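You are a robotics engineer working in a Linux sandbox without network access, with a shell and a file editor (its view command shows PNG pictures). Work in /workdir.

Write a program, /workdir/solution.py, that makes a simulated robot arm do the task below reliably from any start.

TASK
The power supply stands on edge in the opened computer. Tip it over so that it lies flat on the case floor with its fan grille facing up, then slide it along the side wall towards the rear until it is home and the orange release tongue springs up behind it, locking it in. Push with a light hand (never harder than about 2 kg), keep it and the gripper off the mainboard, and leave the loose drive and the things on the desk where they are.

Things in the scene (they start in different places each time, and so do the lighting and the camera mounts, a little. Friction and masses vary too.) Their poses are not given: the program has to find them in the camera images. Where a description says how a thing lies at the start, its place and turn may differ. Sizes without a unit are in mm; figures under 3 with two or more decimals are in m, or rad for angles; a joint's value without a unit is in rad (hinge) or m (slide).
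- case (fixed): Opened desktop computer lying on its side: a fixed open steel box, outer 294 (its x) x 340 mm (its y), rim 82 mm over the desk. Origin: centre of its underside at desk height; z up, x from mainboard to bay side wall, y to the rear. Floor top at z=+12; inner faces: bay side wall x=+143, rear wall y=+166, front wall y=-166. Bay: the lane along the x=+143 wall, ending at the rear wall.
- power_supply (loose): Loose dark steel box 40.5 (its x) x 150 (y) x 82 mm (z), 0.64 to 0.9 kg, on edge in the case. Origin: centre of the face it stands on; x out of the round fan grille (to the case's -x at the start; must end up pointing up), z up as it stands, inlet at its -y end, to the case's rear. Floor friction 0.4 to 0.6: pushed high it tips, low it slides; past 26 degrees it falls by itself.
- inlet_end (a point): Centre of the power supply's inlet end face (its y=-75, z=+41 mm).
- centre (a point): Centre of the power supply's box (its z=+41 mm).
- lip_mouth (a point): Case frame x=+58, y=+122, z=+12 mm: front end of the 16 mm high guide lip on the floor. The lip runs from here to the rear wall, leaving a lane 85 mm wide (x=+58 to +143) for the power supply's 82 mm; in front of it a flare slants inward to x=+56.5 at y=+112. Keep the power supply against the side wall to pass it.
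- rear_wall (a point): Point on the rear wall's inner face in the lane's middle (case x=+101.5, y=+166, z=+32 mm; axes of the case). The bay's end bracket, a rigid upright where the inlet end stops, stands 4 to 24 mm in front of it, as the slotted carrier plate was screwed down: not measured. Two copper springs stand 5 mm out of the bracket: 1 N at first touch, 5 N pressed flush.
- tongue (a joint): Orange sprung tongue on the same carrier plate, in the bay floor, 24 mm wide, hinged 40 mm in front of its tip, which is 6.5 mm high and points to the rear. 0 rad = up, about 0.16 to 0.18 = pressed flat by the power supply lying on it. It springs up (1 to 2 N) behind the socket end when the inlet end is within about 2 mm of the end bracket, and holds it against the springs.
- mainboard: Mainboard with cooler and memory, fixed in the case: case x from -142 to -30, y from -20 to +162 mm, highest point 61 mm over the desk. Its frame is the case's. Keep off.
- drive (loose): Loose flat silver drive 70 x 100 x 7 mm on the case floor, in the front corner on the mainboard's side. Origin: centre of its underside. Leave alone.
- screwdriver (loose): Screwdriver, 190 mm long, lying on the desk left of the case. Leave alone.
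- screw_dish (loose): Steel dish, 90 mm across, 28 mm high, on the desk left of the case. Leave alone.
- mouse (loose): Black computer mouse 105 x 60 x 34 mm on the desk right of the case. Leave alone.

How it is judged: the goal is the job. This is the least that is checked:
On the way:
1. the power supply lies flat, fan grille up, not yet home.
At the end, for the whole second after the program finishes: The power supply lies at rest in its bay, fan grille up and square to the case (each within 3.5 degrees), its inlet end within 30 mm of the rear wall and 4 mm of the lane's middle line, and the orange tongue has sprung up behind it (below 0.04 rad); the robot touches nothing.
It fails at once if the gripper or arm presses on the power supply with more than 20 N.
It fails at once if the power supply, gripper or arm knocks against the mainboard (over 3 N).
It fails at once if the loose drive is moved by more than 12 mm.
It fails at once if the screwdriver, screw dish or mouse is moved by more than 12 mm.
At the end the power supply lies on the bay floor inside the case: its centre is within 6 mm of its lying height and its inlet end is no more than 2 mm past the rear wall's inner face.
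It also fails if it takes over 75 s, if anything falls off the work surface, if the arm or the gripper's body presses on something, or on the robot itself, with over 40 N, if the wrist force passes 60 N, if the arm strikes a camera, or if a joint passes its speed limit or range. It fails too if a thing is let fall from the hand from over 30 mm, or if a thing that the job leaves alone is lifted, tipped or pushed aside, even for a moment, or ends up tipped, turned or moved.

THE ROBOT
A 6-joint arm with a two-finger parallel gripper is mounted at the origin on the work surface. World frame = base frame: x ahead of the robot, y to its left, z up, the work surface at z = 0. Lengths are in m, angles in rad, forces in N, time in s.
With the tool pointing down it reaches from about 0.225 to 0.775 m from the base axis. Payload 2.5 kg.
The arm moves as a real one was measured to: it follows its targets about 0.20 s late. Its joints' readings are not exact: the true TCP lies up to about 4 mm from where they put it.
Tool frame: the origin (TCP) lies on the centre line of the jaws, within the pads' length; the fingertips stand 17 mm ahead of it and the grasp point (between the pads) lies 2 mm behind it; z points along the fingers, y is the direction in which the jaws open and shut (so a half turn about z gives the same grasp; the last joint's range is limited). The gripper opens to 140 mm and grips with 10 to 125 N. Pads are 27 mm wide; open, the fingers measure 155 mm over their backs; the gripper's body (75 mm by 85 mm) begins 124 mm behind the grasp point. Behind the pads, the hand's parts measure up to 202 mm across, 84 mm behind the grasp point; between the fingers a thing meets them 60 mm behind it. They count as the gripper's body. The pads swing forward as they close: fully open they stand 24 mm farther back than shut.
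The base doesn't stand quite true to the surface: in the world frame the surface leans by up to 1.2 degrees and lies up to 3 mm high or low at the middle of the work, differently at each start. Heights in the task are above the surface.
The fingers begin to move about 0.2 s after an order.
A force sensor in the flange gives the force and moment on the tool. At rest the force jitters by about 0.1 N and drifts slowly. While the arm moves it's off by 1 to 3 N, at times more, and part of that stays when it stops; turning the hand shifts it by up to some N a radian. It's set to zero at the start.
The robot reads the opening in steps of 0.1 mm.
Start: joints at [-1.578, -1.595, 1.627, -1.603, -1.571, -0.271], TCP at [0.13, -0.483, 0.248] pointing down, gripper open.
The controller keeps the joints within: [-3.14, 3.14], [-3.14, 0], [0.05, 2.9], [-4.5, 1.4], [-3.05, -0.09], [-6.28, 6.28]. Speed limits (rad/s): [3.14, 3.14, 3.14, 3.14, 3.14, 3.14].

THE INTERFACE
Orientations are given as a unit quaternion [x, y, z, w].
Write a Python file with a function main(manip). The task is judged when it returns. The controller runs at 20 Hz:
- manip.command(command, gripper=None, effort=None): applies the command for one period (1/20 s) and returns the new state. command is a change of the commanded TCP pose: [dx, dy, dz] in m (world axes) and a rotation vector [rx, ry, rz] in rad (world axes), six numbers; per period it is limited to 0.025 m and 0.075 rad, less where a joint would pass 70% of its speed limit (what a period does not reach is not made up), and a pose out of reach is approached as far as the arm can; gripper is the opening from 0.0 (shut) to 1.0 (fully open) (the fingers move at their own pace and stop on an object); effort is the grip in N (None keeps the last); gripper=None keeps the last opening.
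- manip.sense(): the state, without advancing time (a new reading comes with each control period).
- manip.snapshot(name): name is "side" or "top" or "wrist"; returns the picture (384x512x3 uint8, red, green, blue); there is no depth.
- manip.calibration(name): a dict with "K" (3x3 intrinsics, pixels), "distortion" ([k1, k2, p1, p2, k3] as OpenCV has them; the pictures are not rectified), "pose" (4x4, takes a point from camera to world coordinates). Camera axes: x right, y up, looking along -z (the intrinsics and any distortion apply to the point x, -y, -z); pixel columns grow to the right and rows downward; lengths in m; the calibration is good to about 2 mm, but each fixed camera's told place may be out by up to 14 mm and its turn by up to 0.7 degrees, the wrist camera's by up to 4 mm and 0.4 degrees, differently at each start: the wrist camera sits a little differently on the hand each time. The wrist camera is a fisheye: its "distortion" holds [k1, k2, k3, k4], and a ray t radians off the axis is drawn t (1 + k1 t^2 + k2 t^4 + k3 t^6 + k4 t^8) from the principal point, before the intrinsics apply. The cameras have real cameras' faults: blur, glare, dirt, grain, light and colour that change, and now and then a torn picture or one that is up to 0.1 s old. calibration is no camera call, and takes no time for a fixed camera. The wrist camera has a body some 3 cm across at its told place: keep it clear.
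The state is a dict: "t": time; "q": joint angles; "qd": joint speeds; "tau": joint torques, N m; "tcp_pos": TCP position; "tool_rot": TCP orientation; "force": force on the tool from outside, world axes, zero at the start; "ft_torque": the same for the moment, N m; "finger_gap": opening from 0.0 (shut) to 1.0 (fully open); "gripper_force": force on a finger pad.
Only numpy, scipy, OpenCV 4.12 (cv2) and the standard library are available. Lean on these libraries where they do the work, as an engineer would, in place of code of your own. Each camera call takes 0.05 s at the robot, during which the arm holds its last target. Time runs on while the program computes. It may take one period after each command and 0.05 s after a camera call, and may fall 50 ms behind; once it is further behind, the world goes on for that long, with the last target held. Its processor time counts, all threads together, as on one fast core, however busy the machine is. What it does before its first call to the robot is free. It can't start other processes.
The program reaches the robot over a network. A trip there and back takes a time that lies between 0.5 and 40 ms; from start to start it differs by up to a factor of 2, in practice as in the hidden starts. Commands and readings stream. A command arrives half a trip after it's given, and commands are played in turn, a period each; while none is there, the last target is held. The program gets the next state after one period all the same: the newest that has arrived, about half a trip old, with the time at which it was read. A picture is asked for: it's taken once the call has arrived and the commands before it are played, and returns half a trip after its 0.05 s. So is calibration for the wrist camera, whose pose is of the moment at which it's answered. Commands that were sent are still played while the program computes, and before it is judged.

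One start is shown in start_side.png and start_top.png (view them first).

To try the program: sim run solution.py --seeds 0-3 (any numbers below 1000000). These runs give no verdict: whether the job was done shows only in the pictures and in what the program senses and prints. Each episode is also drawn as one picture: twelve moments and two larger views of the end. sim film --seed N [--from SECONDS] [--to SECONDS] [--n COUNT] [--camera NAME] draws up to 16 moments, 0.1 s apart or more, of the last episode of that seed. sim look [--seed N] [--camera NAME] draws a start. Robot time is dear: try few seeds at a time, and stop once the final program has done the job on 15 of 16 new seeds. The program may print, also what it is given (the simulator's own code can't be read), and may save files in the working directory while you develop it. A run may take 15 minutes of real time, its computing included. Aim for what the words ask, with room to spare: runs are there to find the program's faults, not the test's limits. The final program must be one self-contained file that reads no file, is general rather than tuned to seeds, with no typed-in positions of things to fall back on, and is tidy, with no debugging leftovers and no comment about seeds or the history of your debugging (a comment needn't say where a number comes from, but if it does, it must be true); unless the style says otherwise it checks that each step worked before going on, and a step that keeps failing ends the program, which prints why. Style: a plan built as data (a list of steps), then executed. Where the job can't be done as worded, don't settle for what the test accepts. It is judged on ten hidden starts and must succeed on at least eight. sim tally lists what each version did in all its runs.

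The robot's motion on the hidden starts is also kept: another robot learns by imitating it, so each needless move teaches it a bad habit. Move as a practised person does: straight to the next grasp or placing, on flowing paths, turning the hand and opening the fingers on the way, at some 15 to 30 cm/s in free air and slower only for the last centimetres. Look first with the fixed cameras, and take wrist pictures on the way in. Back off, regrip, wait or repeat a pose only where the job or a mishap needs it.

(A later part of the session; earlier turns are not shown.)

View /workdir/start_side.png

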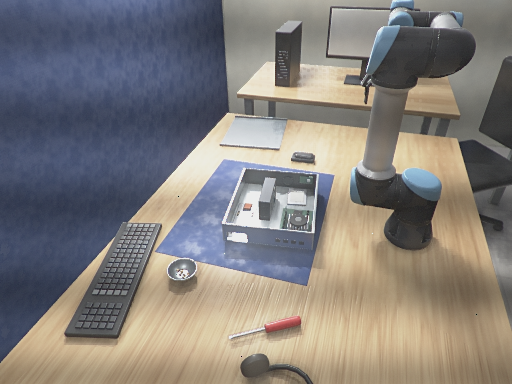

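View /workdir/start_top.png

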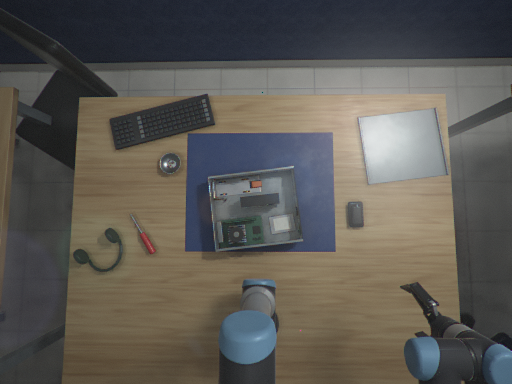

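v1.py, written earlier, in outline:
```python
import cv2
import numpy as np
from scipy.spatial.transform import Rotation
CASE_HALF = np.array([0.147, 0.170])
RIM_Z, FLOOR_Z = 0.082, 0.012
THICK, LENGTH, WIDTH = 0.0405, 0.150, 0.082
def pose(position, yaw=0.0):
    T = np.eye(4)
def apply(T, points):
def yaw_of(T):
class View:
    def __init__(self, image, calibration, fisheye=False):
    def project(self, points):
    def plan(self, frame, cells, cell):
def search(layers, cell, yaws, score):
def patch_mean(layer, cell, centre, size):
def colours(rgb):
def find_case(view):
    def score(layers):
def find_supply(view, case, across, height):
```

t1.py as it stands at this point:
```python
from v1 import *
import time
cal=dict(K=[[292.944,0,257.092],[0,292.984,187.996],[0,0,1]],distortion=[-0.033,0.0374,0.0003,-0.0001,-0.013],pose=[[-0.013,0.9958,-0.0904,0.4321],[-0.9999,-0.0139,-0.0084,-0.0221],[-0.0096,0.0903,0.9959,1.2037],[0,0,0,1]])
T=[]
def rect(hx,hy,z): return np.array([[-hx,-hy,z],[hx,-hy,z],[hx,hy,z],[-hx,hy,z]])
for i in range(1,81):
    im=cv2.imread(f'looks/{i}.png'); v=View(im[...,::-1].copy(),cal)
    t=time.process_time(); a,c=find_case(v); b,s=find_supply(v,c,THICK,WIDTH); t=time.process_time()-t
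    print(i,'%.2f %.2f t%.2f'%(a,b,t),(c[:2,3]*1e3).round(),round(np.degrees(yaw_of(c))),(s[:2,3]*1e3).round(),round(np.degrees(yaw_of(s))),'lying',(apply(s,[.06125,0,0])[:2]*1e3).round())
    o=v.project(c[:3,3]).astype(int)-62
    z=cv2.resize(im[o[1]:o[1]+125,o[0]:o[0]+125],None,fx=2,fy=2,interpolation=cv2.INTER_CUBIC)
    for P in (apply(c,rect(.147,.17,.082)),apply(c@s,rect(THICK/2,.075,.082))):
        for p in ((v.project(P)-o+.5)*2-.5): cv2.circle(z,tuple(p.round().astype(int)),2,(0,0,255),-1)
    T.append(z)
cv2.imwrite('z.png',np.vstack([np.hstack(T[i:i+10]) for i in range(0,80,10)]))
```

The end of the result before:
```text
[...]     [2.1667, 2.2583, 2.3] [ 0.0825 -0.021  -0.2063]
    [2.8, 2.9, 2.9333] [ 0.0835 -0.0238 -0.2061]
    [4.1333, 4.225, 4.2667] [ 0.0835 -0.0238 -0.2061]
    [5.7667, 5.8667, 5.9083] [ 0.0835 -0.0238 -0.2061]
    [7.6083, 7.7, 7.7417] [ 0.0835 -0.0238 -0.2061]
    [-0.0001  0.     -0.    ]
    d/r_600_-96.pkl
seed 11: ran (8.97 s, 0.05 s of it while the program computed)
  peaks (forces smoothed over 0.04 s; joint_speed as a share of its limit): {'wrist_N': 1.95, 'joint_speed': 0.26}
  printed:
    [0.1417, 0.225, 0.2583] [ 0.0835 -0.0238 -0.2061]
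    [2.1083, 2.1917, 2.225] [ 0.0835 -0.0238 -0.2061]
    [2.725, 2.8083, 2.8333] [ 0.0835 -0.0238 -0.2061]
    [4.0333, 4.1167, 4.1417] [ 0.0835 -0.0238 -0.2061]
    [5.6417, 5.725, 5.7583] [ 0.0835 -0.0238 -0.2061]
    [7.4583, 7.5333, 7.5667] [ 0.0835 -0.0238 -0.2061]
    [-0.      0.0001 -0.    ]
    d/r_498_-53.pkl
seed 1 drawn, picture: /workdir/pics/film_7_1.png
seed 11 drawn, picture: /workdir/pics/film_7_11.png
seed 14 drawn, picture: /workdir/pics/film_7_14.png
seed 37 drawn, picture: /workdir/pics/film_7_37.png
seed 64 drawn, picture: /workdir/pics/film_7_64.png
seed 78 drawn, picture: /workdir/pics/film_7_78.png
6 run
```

```bash
cd /workdir; python3 -c "
import cv2,numpy as np,pickle,glob
R=[]
for f in sorted(glob.glob('d/r_*.pkl')):
    rec,log,case=pickle.load(open(f,'rb')); print(f)
    R.append(np.hstack([rec[i][1][...,::-1] for i in (3,5,6,7)]))
cv2.imwrite('z.png',np.vstack(R[:3]));cv2.imwrite('z2.png',np.vstack(R[3:]))
np.set_printoptions(precision=2,suppress=True)
for s,c in log[::3]: print(s['t'],(c-s['tcp_pos'])*1e3,s['force'],round(s['finger_gap'],3))
"
```

View /workdir/z.png

View /workdir/z2.png

```text
d/r_486_81.pkl
d/r_498_-53.pkl
d/r_512_99.pkl
d/r_527_2.pkl
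d/r_553_21.pkl
d/r_600_-96.pkl
0.4167 [ 0.02  0.02 -0.  ] [ 0.3  -0.08  0.16] 1.0
0.5667 [ 1.14  0.97 -0.15] [ 0.09 -0.02 -0.15] 1.0
0.7167 [ 5.17  4.33 -0.67] [-0.46 -0.14 -0.67] 0.826
0.8667 [12.   10.07 -1.55] [-0.83 -0.13 -0.37] 0.558
1.0167 [20.7  17.41 -2.67] [-0.65  0.    0.36] 0.45
1.1667 [30.2  25.55 -3.97] [-1.1  -1.05 -0.1 ] 0.45
1.3167 [39.57 33.68 -5.25] [-0.36 -1.   -1.13] 0.45
1.4667 [48.01 41.14 -6.41] [-0.19 -1.75  0.23] 0.45
1.6167 [54.92 47.4  -7.37] [ 0.11 -0.97 -0.95] 0.45
1.7667 [59.88 52.02 -8.05] [ 1.07  0.24 -0.69] 0.45
1.9167 [62.58 54.74 -8.49] [ 0.2  -1.   -0.18] 0.45
2.0667 [62.95 55.23 -8.49] [0.48 0.38 0.82] 0.45
2.35 [30.09 26.97 -4.16] [1.17 1.01 0.02] 0.45
2.5 [45.76 39.29 -6.16] [-0.84 -0.3  -0.31] 0.45
2.65 [47.44 41.09 -6.54] [-0.08  0.12 -0.44] 0.45
2.8 [41.23 35.93 -5.76] [ 0.35 -0.49  0.53] 0.45
3.0833 [21.71 18.54 -2.87] [-0.4  -0.72 -0.5 ] 0.45
3.2333 [20.15 17.24 -2.77] [ 0.1   0.6  -0.38] 0.45
3.3833 [13.29 11.39 -1.82] [ 0.82  1.34 -0.25] 0.45
3.5333 [ 6.45  5.5  -0.88] [ 1.2  -0.05  0.09] 0.45
3.6833 [ 2.08  1.75 -0.25] [ 0.73  0.41 -0.8 ] 0.45
3.8333 [ 0.52  0.42 -0.04] [ 0.69  0.21 -0.25] 0.45
3.9833 [ 0.12  0.09 -0.01] [0.25 0.26 0.04] 0.45
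4.1333 [ 0.03  0.02 -0.  ] [ 0.22  0.15 -0.03] 0.45
4.4167 [-0.    0.   -1.58] [0.44 0.26 0.18] 0.45
4.5667 [-0.04  0.02 -8.9 ] [0.7  0.28 0.58] 0.45
4.7167 [ -0.1    0.04 -18.42] [1.   0.36 0.69] 0.45
4.8667 [ -0.16   0.07 -23.85] [0.26 0.84 0.14] 0.45
5.0167 [ -0.15   0.07 -21.73] [ 0.32  0.18 -0.19] 0.45
5.1667 [ -0.06   0.03 -13.28] [ 1.72  0.2  -0.03] 0.45
5.3167 [ 0.03 -0.01 -4.65] [ 0.6   0.34 -0.41] 0.45
5.4667 [ 0.04 -0.02 -1.15] [ 0.82 -0.05  0.3 ] 0.45
5.6167 [ 0.01 -0.   -0.26] [ 0.91  0.15 -0.07] 0.45
5.7667 [ 0.    0.   -0.06] [1.07 0.22 0.13] 0.45
6.0583 [ 1.64 -1.01  0.  ] [ 1.01  0.05 -0.03] 0.45
6.2083 [ 9.66 -5.94 -0.02] [ 0.72  0.67 -0.32] 0.364
6.3583 [ 21.63 -13.38  -0.06] [-0.69  0.75 -0.  ] 0.097
6.5083 [ 31.56 -19.55  -0.25] [ 0.36  0.66 -0.2 ] 0.0
6.6583 [ 34.92 -21.64  -0.37] [1.07 0.79 0.83] 0.0
6.8083 [ 30.22 -18.73  -0.39] [ 0.54  0.43 -1.4 ] 0.0
6.9583 [ 19.44 -12.02  -0.24] [ 0.73  0.72 -0.58] 0.0
7.1083 [ 7.94 -4.87 -0.03] [ 0.57  0.38 -0.17] 0.0
7.2583 [ 2.16 -1.29  0.06] [ 0.75  0.22 -0.21] 0.0
7.4083 [ 0.52 -0.3   0.05] [ 0.6   0.41 -0.02] 0.0
7.5583 [ 0.12 -0.06  0.01] [ 0.38  0.64 -0.34] 0.0
```

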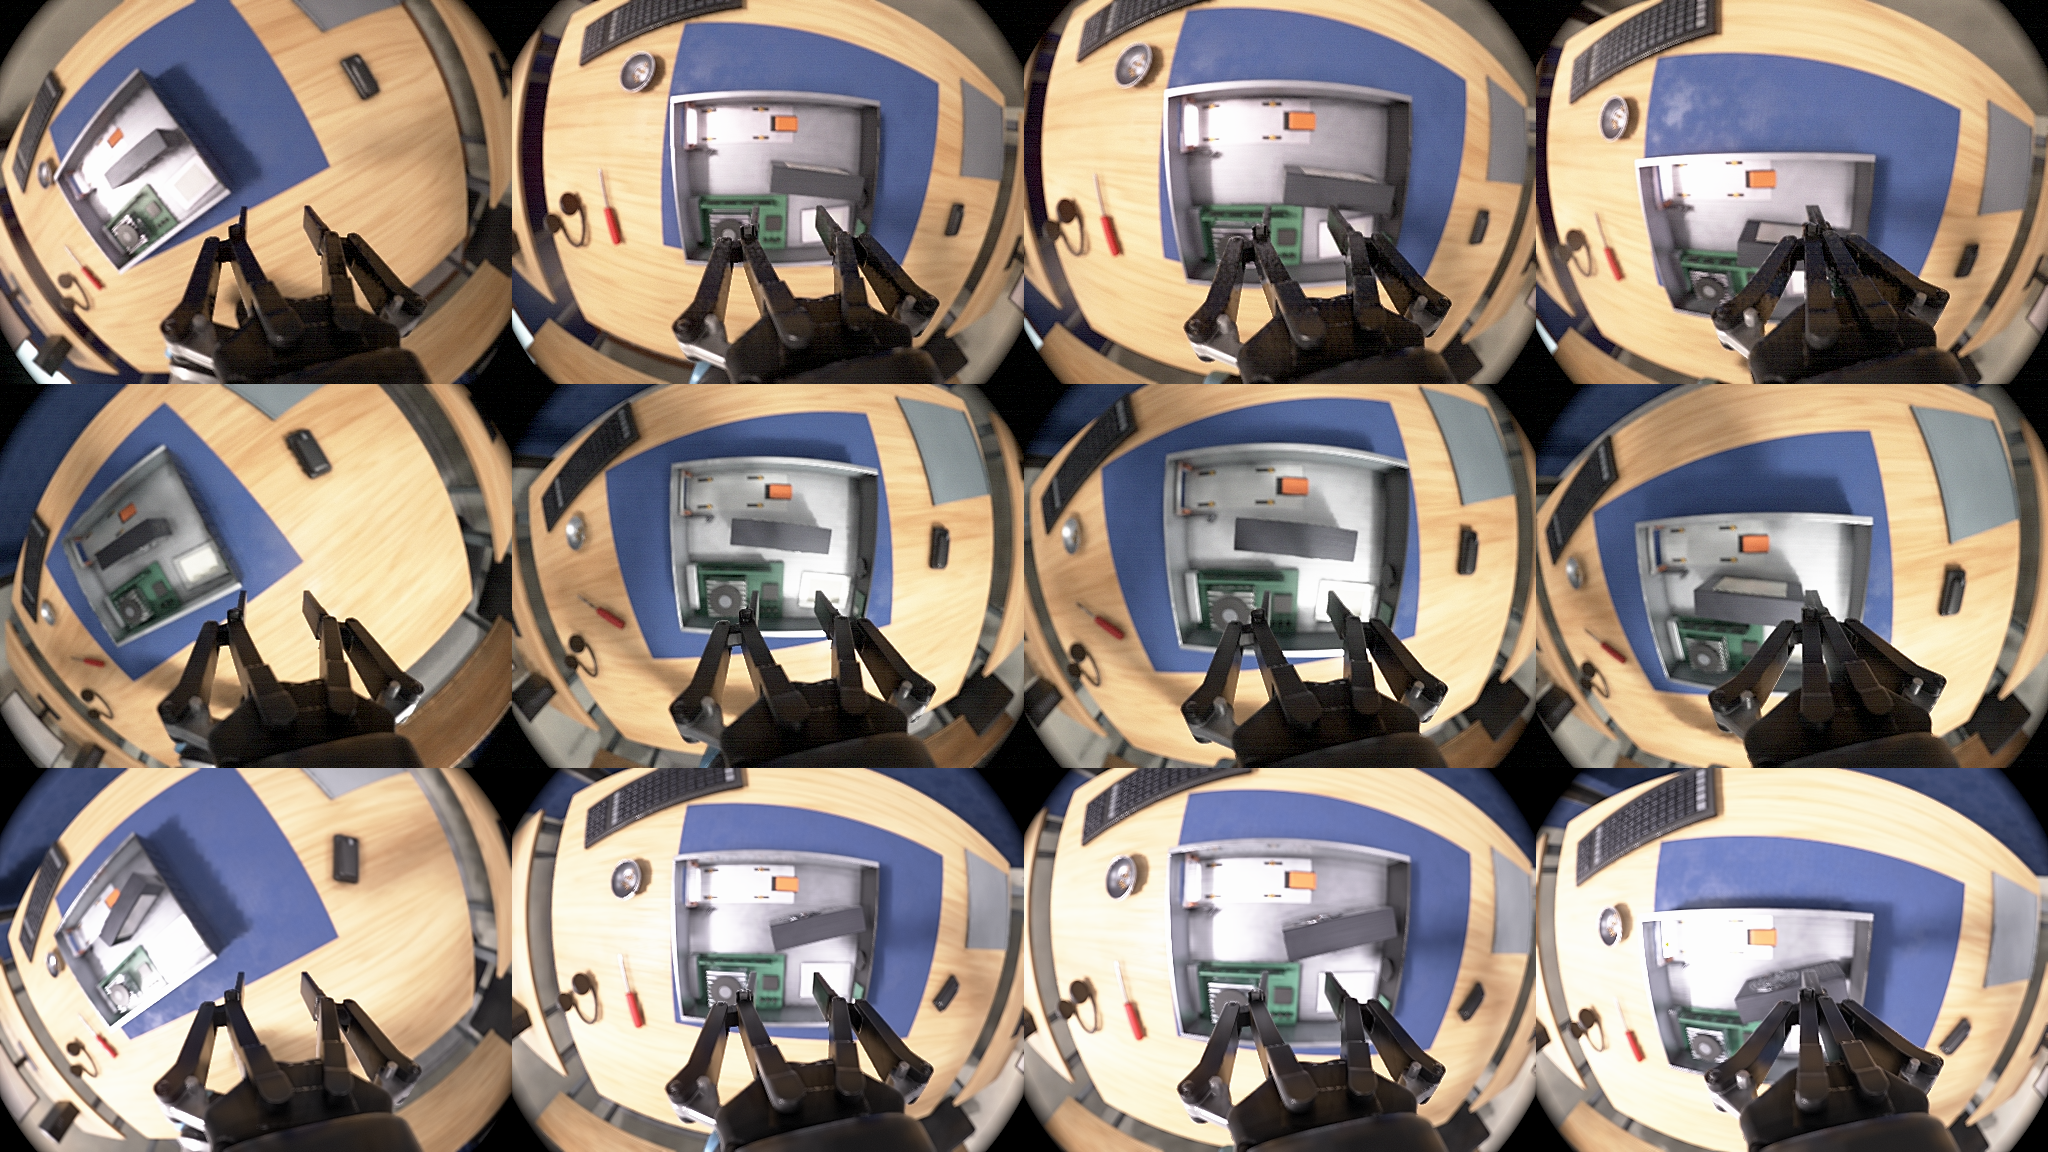

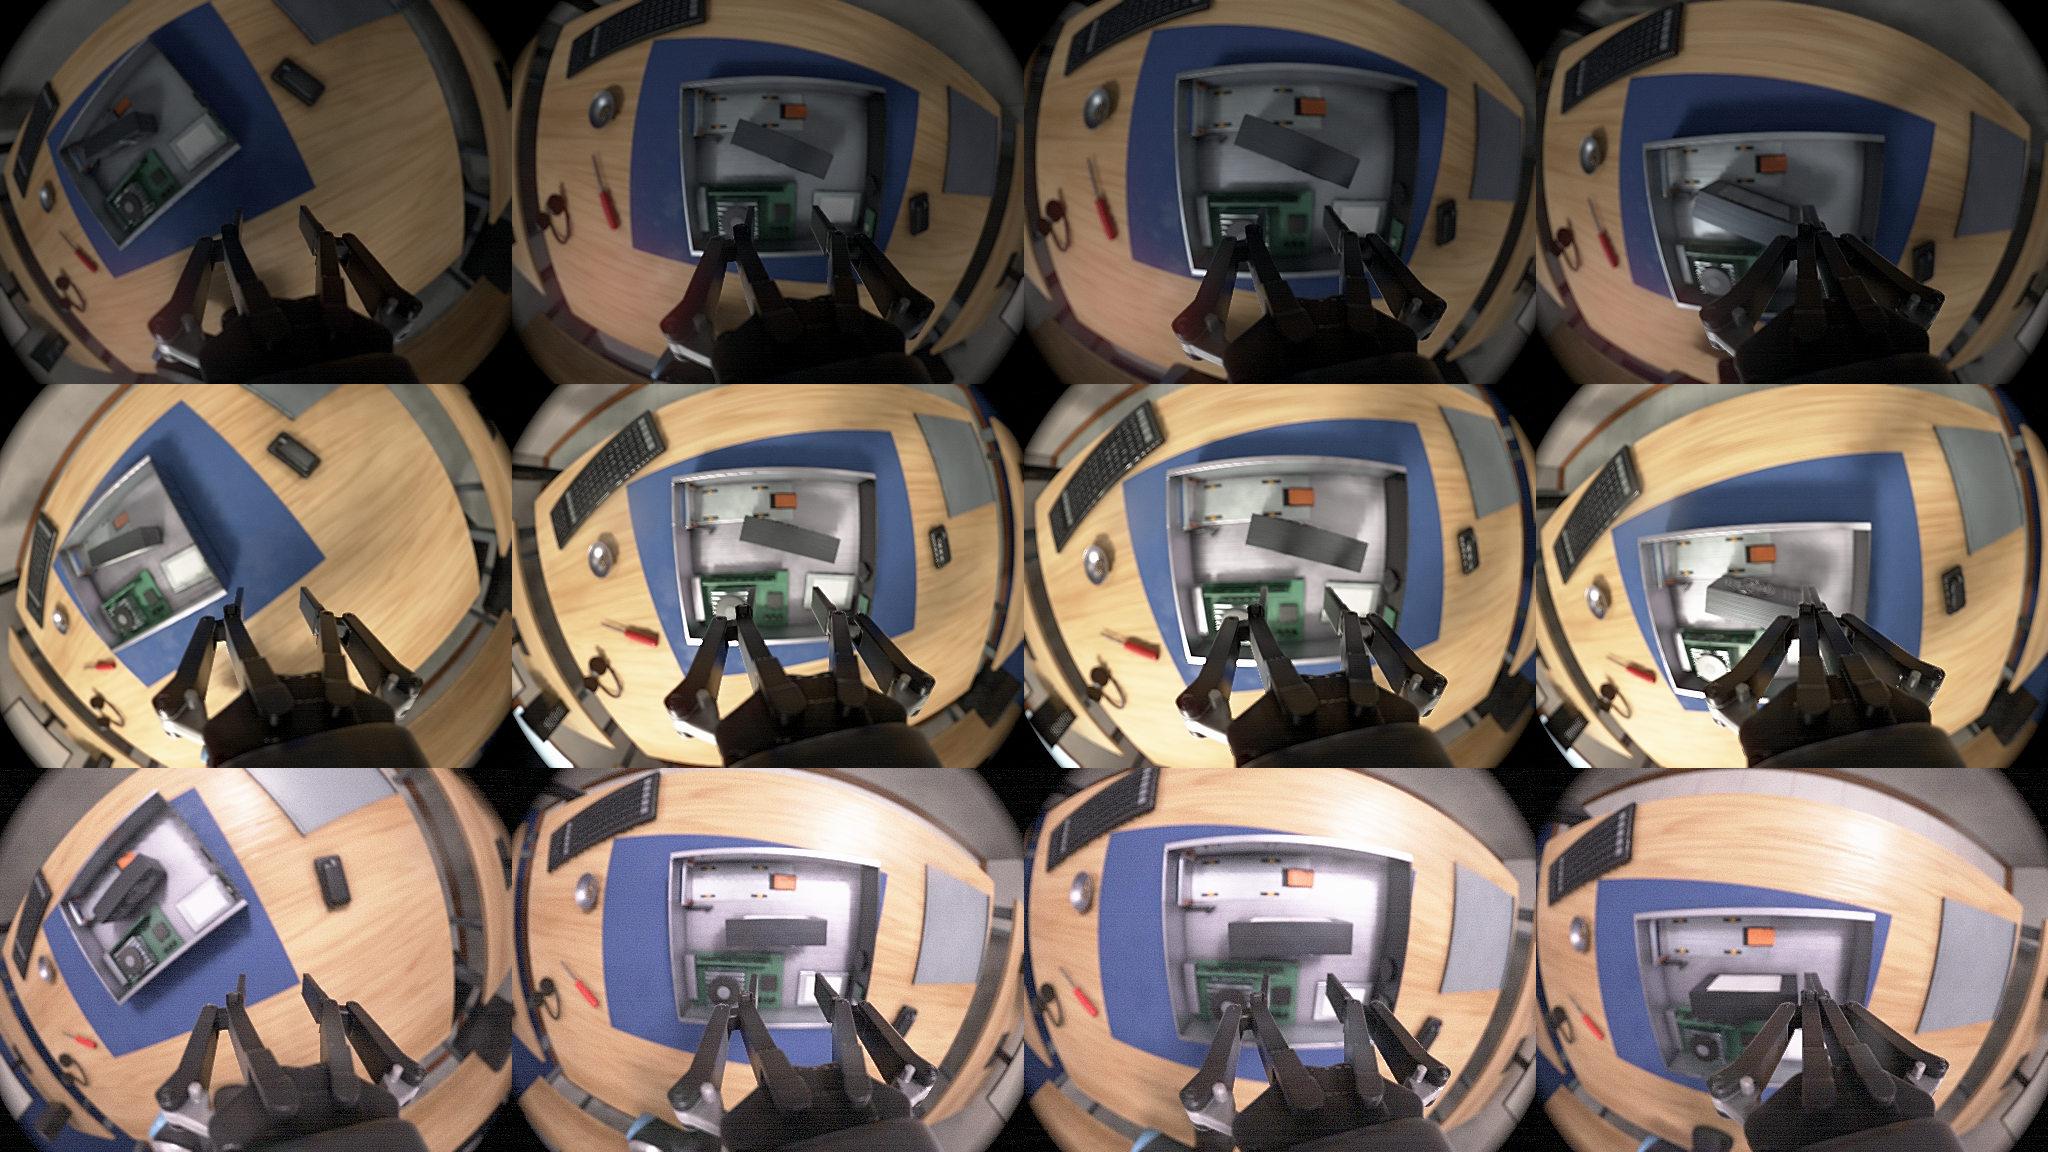

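```bash
cd /workdir; python3 -c "
from v1 import *
import pickle,glob
R=[]
for f in sorted(glob.glob('d/r_*.pkl')):
    rec,log,case=pickle.load(open(f,'rb'))
    row=[]
    for i,h in ((1,45),(3,55),(4,65),(7,85)):
        v=View(rec[i][1],rec[i][2],i>1);o=v.project(apply(case,[.02,-.02,.05])).astype(int)-h
        z=v.image[o[1]:o[1]+2*h,o[0]:o[0]+2*h,::-1].astype(np.float32)
        z=(np.clip(z/np.percentile(z,85),0,1)**.7*255).astype(np.uint8)
        row.append(cv2.resize(z,(350,350),interpolation=cv2.INTER_CUBIC))
    R.append(np.vstack(row))
cv2.imwrite('z.png',np.hstack(R))
"
```

View /workdir/z.png

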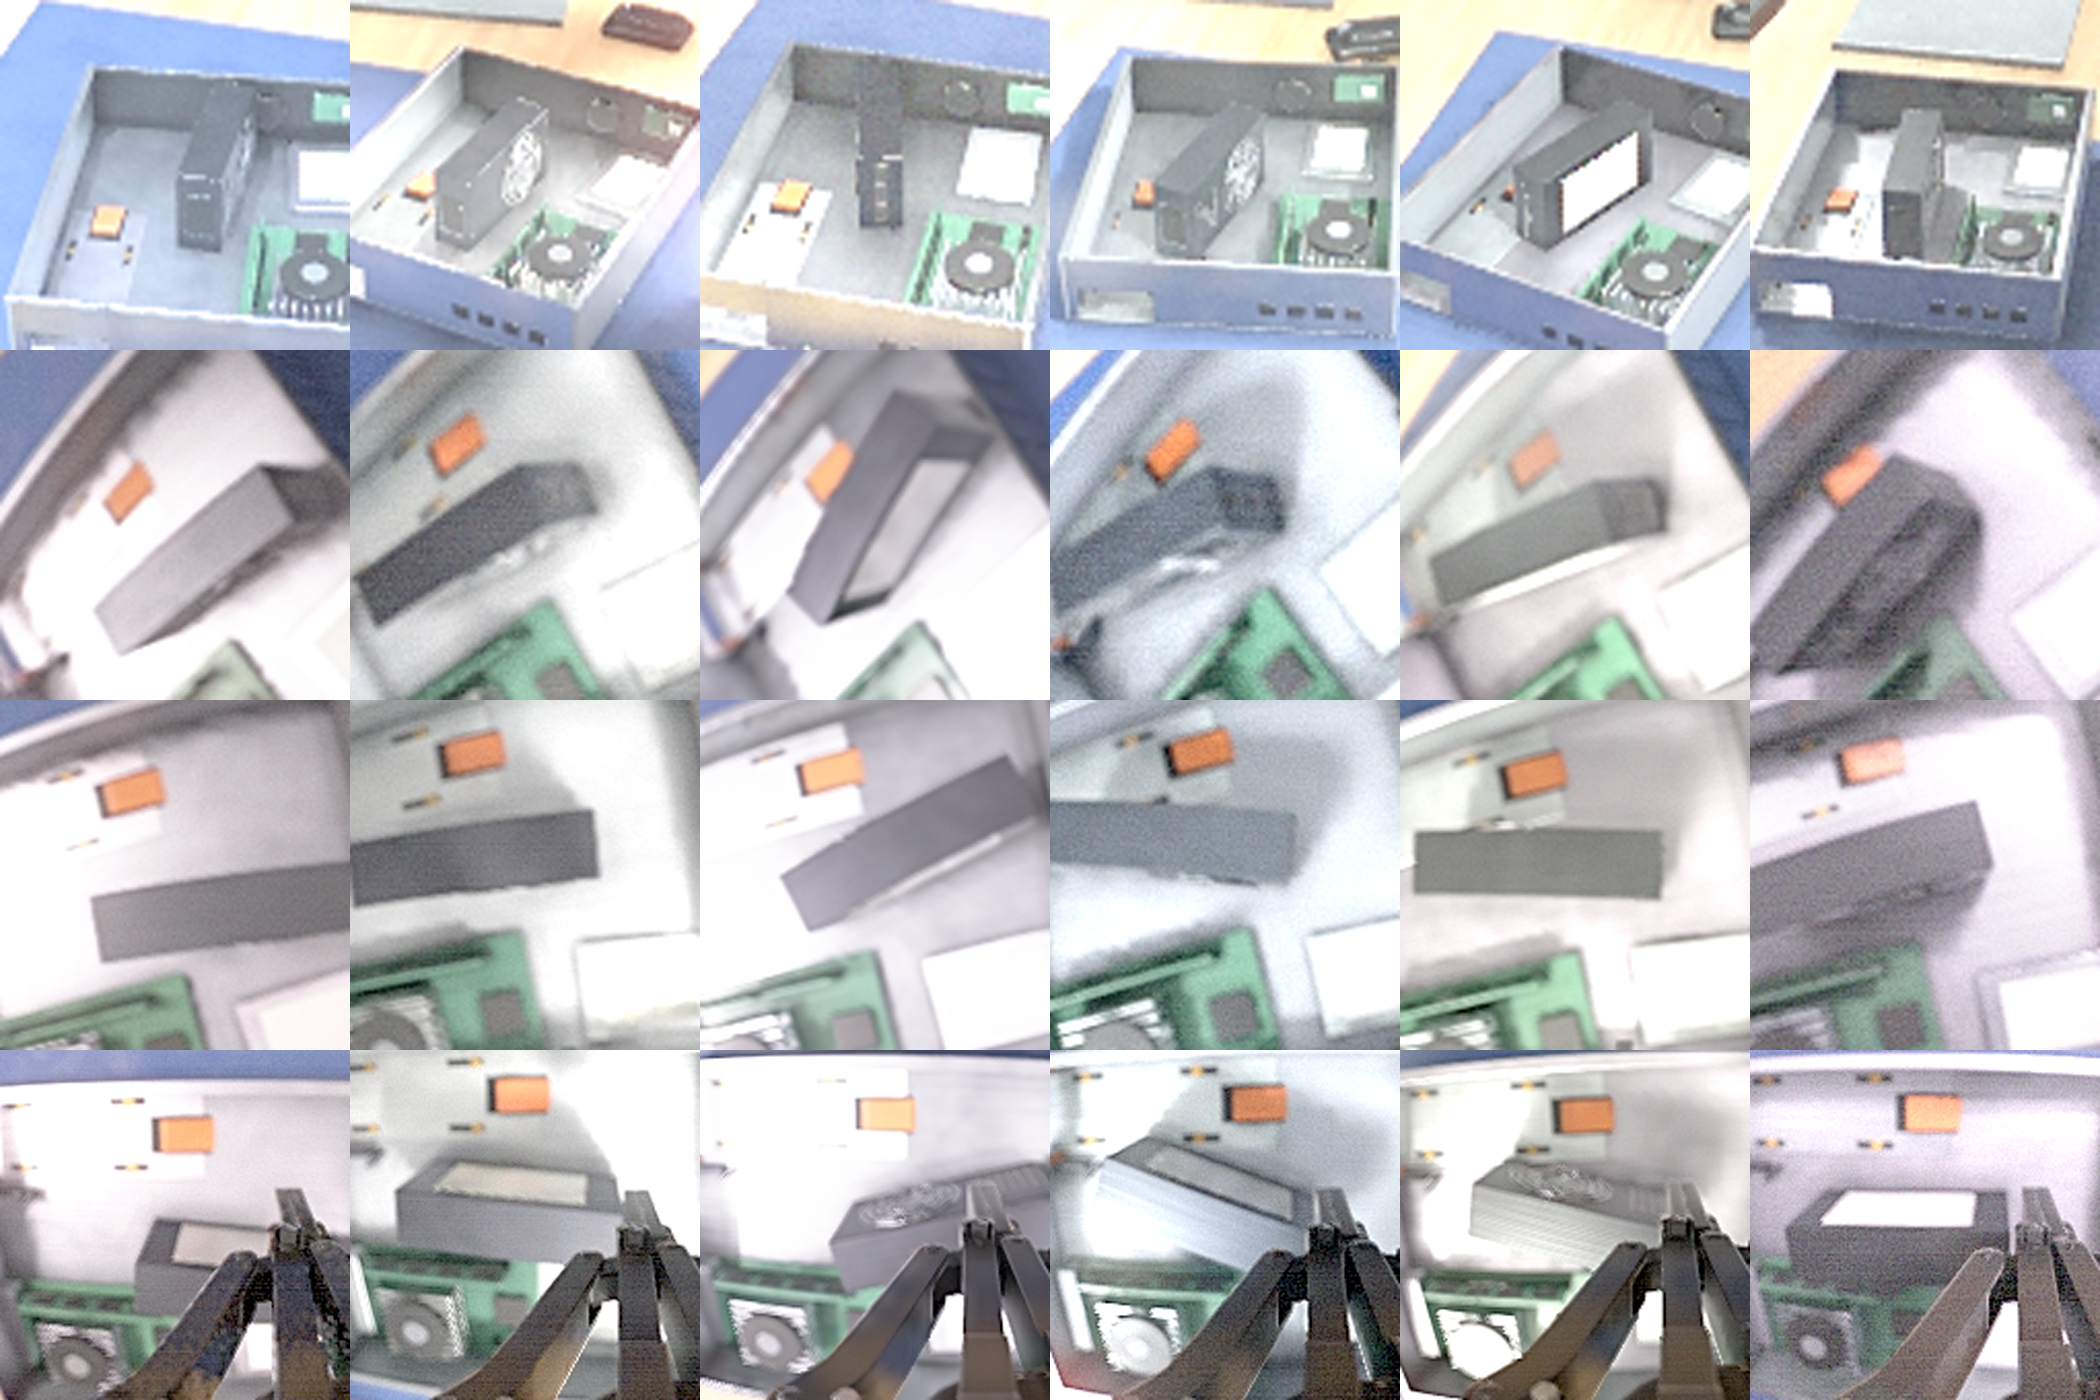

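```bash
cd /workdir; for s in $(seq 1 80); do f=$(sim look --seed $s --camera wrist | cut -d' ' -f2); cp $f looks/w$s.png; done; python3 t1.py > t1.txt
cat > t2.py <<'E'
from v1 import *
import pickle,re
rec,_,_=pickle.load(open('d/r_527_2.pkl','rb'))
T=[]
for i,l in enumerate(open('t1.txt'),1):
    x,y=[float(a)/1e3 for a in re.search(r'\[(.*?)\]',l).group(1).split()]
    im=cv2.copyMakeBorder(cv2.imread(f'looks/w{i}.png'),0,50,0,0,0);v=View(im,rec[2][2],True)
    o=v.project(np.array([x+.02,y,.05])).astype(int)-32
    z=im[o[1]:o[1]+64,o[0]:o[0]+64].astype(np.float32)
    z=(np.clip(z/np.percentile(z,95),0,1)**.8*255).astype(np.uint8)
    z=cv2.resize(z,(192,192),interpolation=cv2.INTER_CUBIC);cv2.putText(z,str(i),(2,18),0,.7,(0,0,255),2);T.append(z)
cv2.imwrite('z.png',np.vstack([np.hstack(T[i:i+10]) for i in range(0,80,10)]))
E
python3 t2.py
```

View /workdir/z.png

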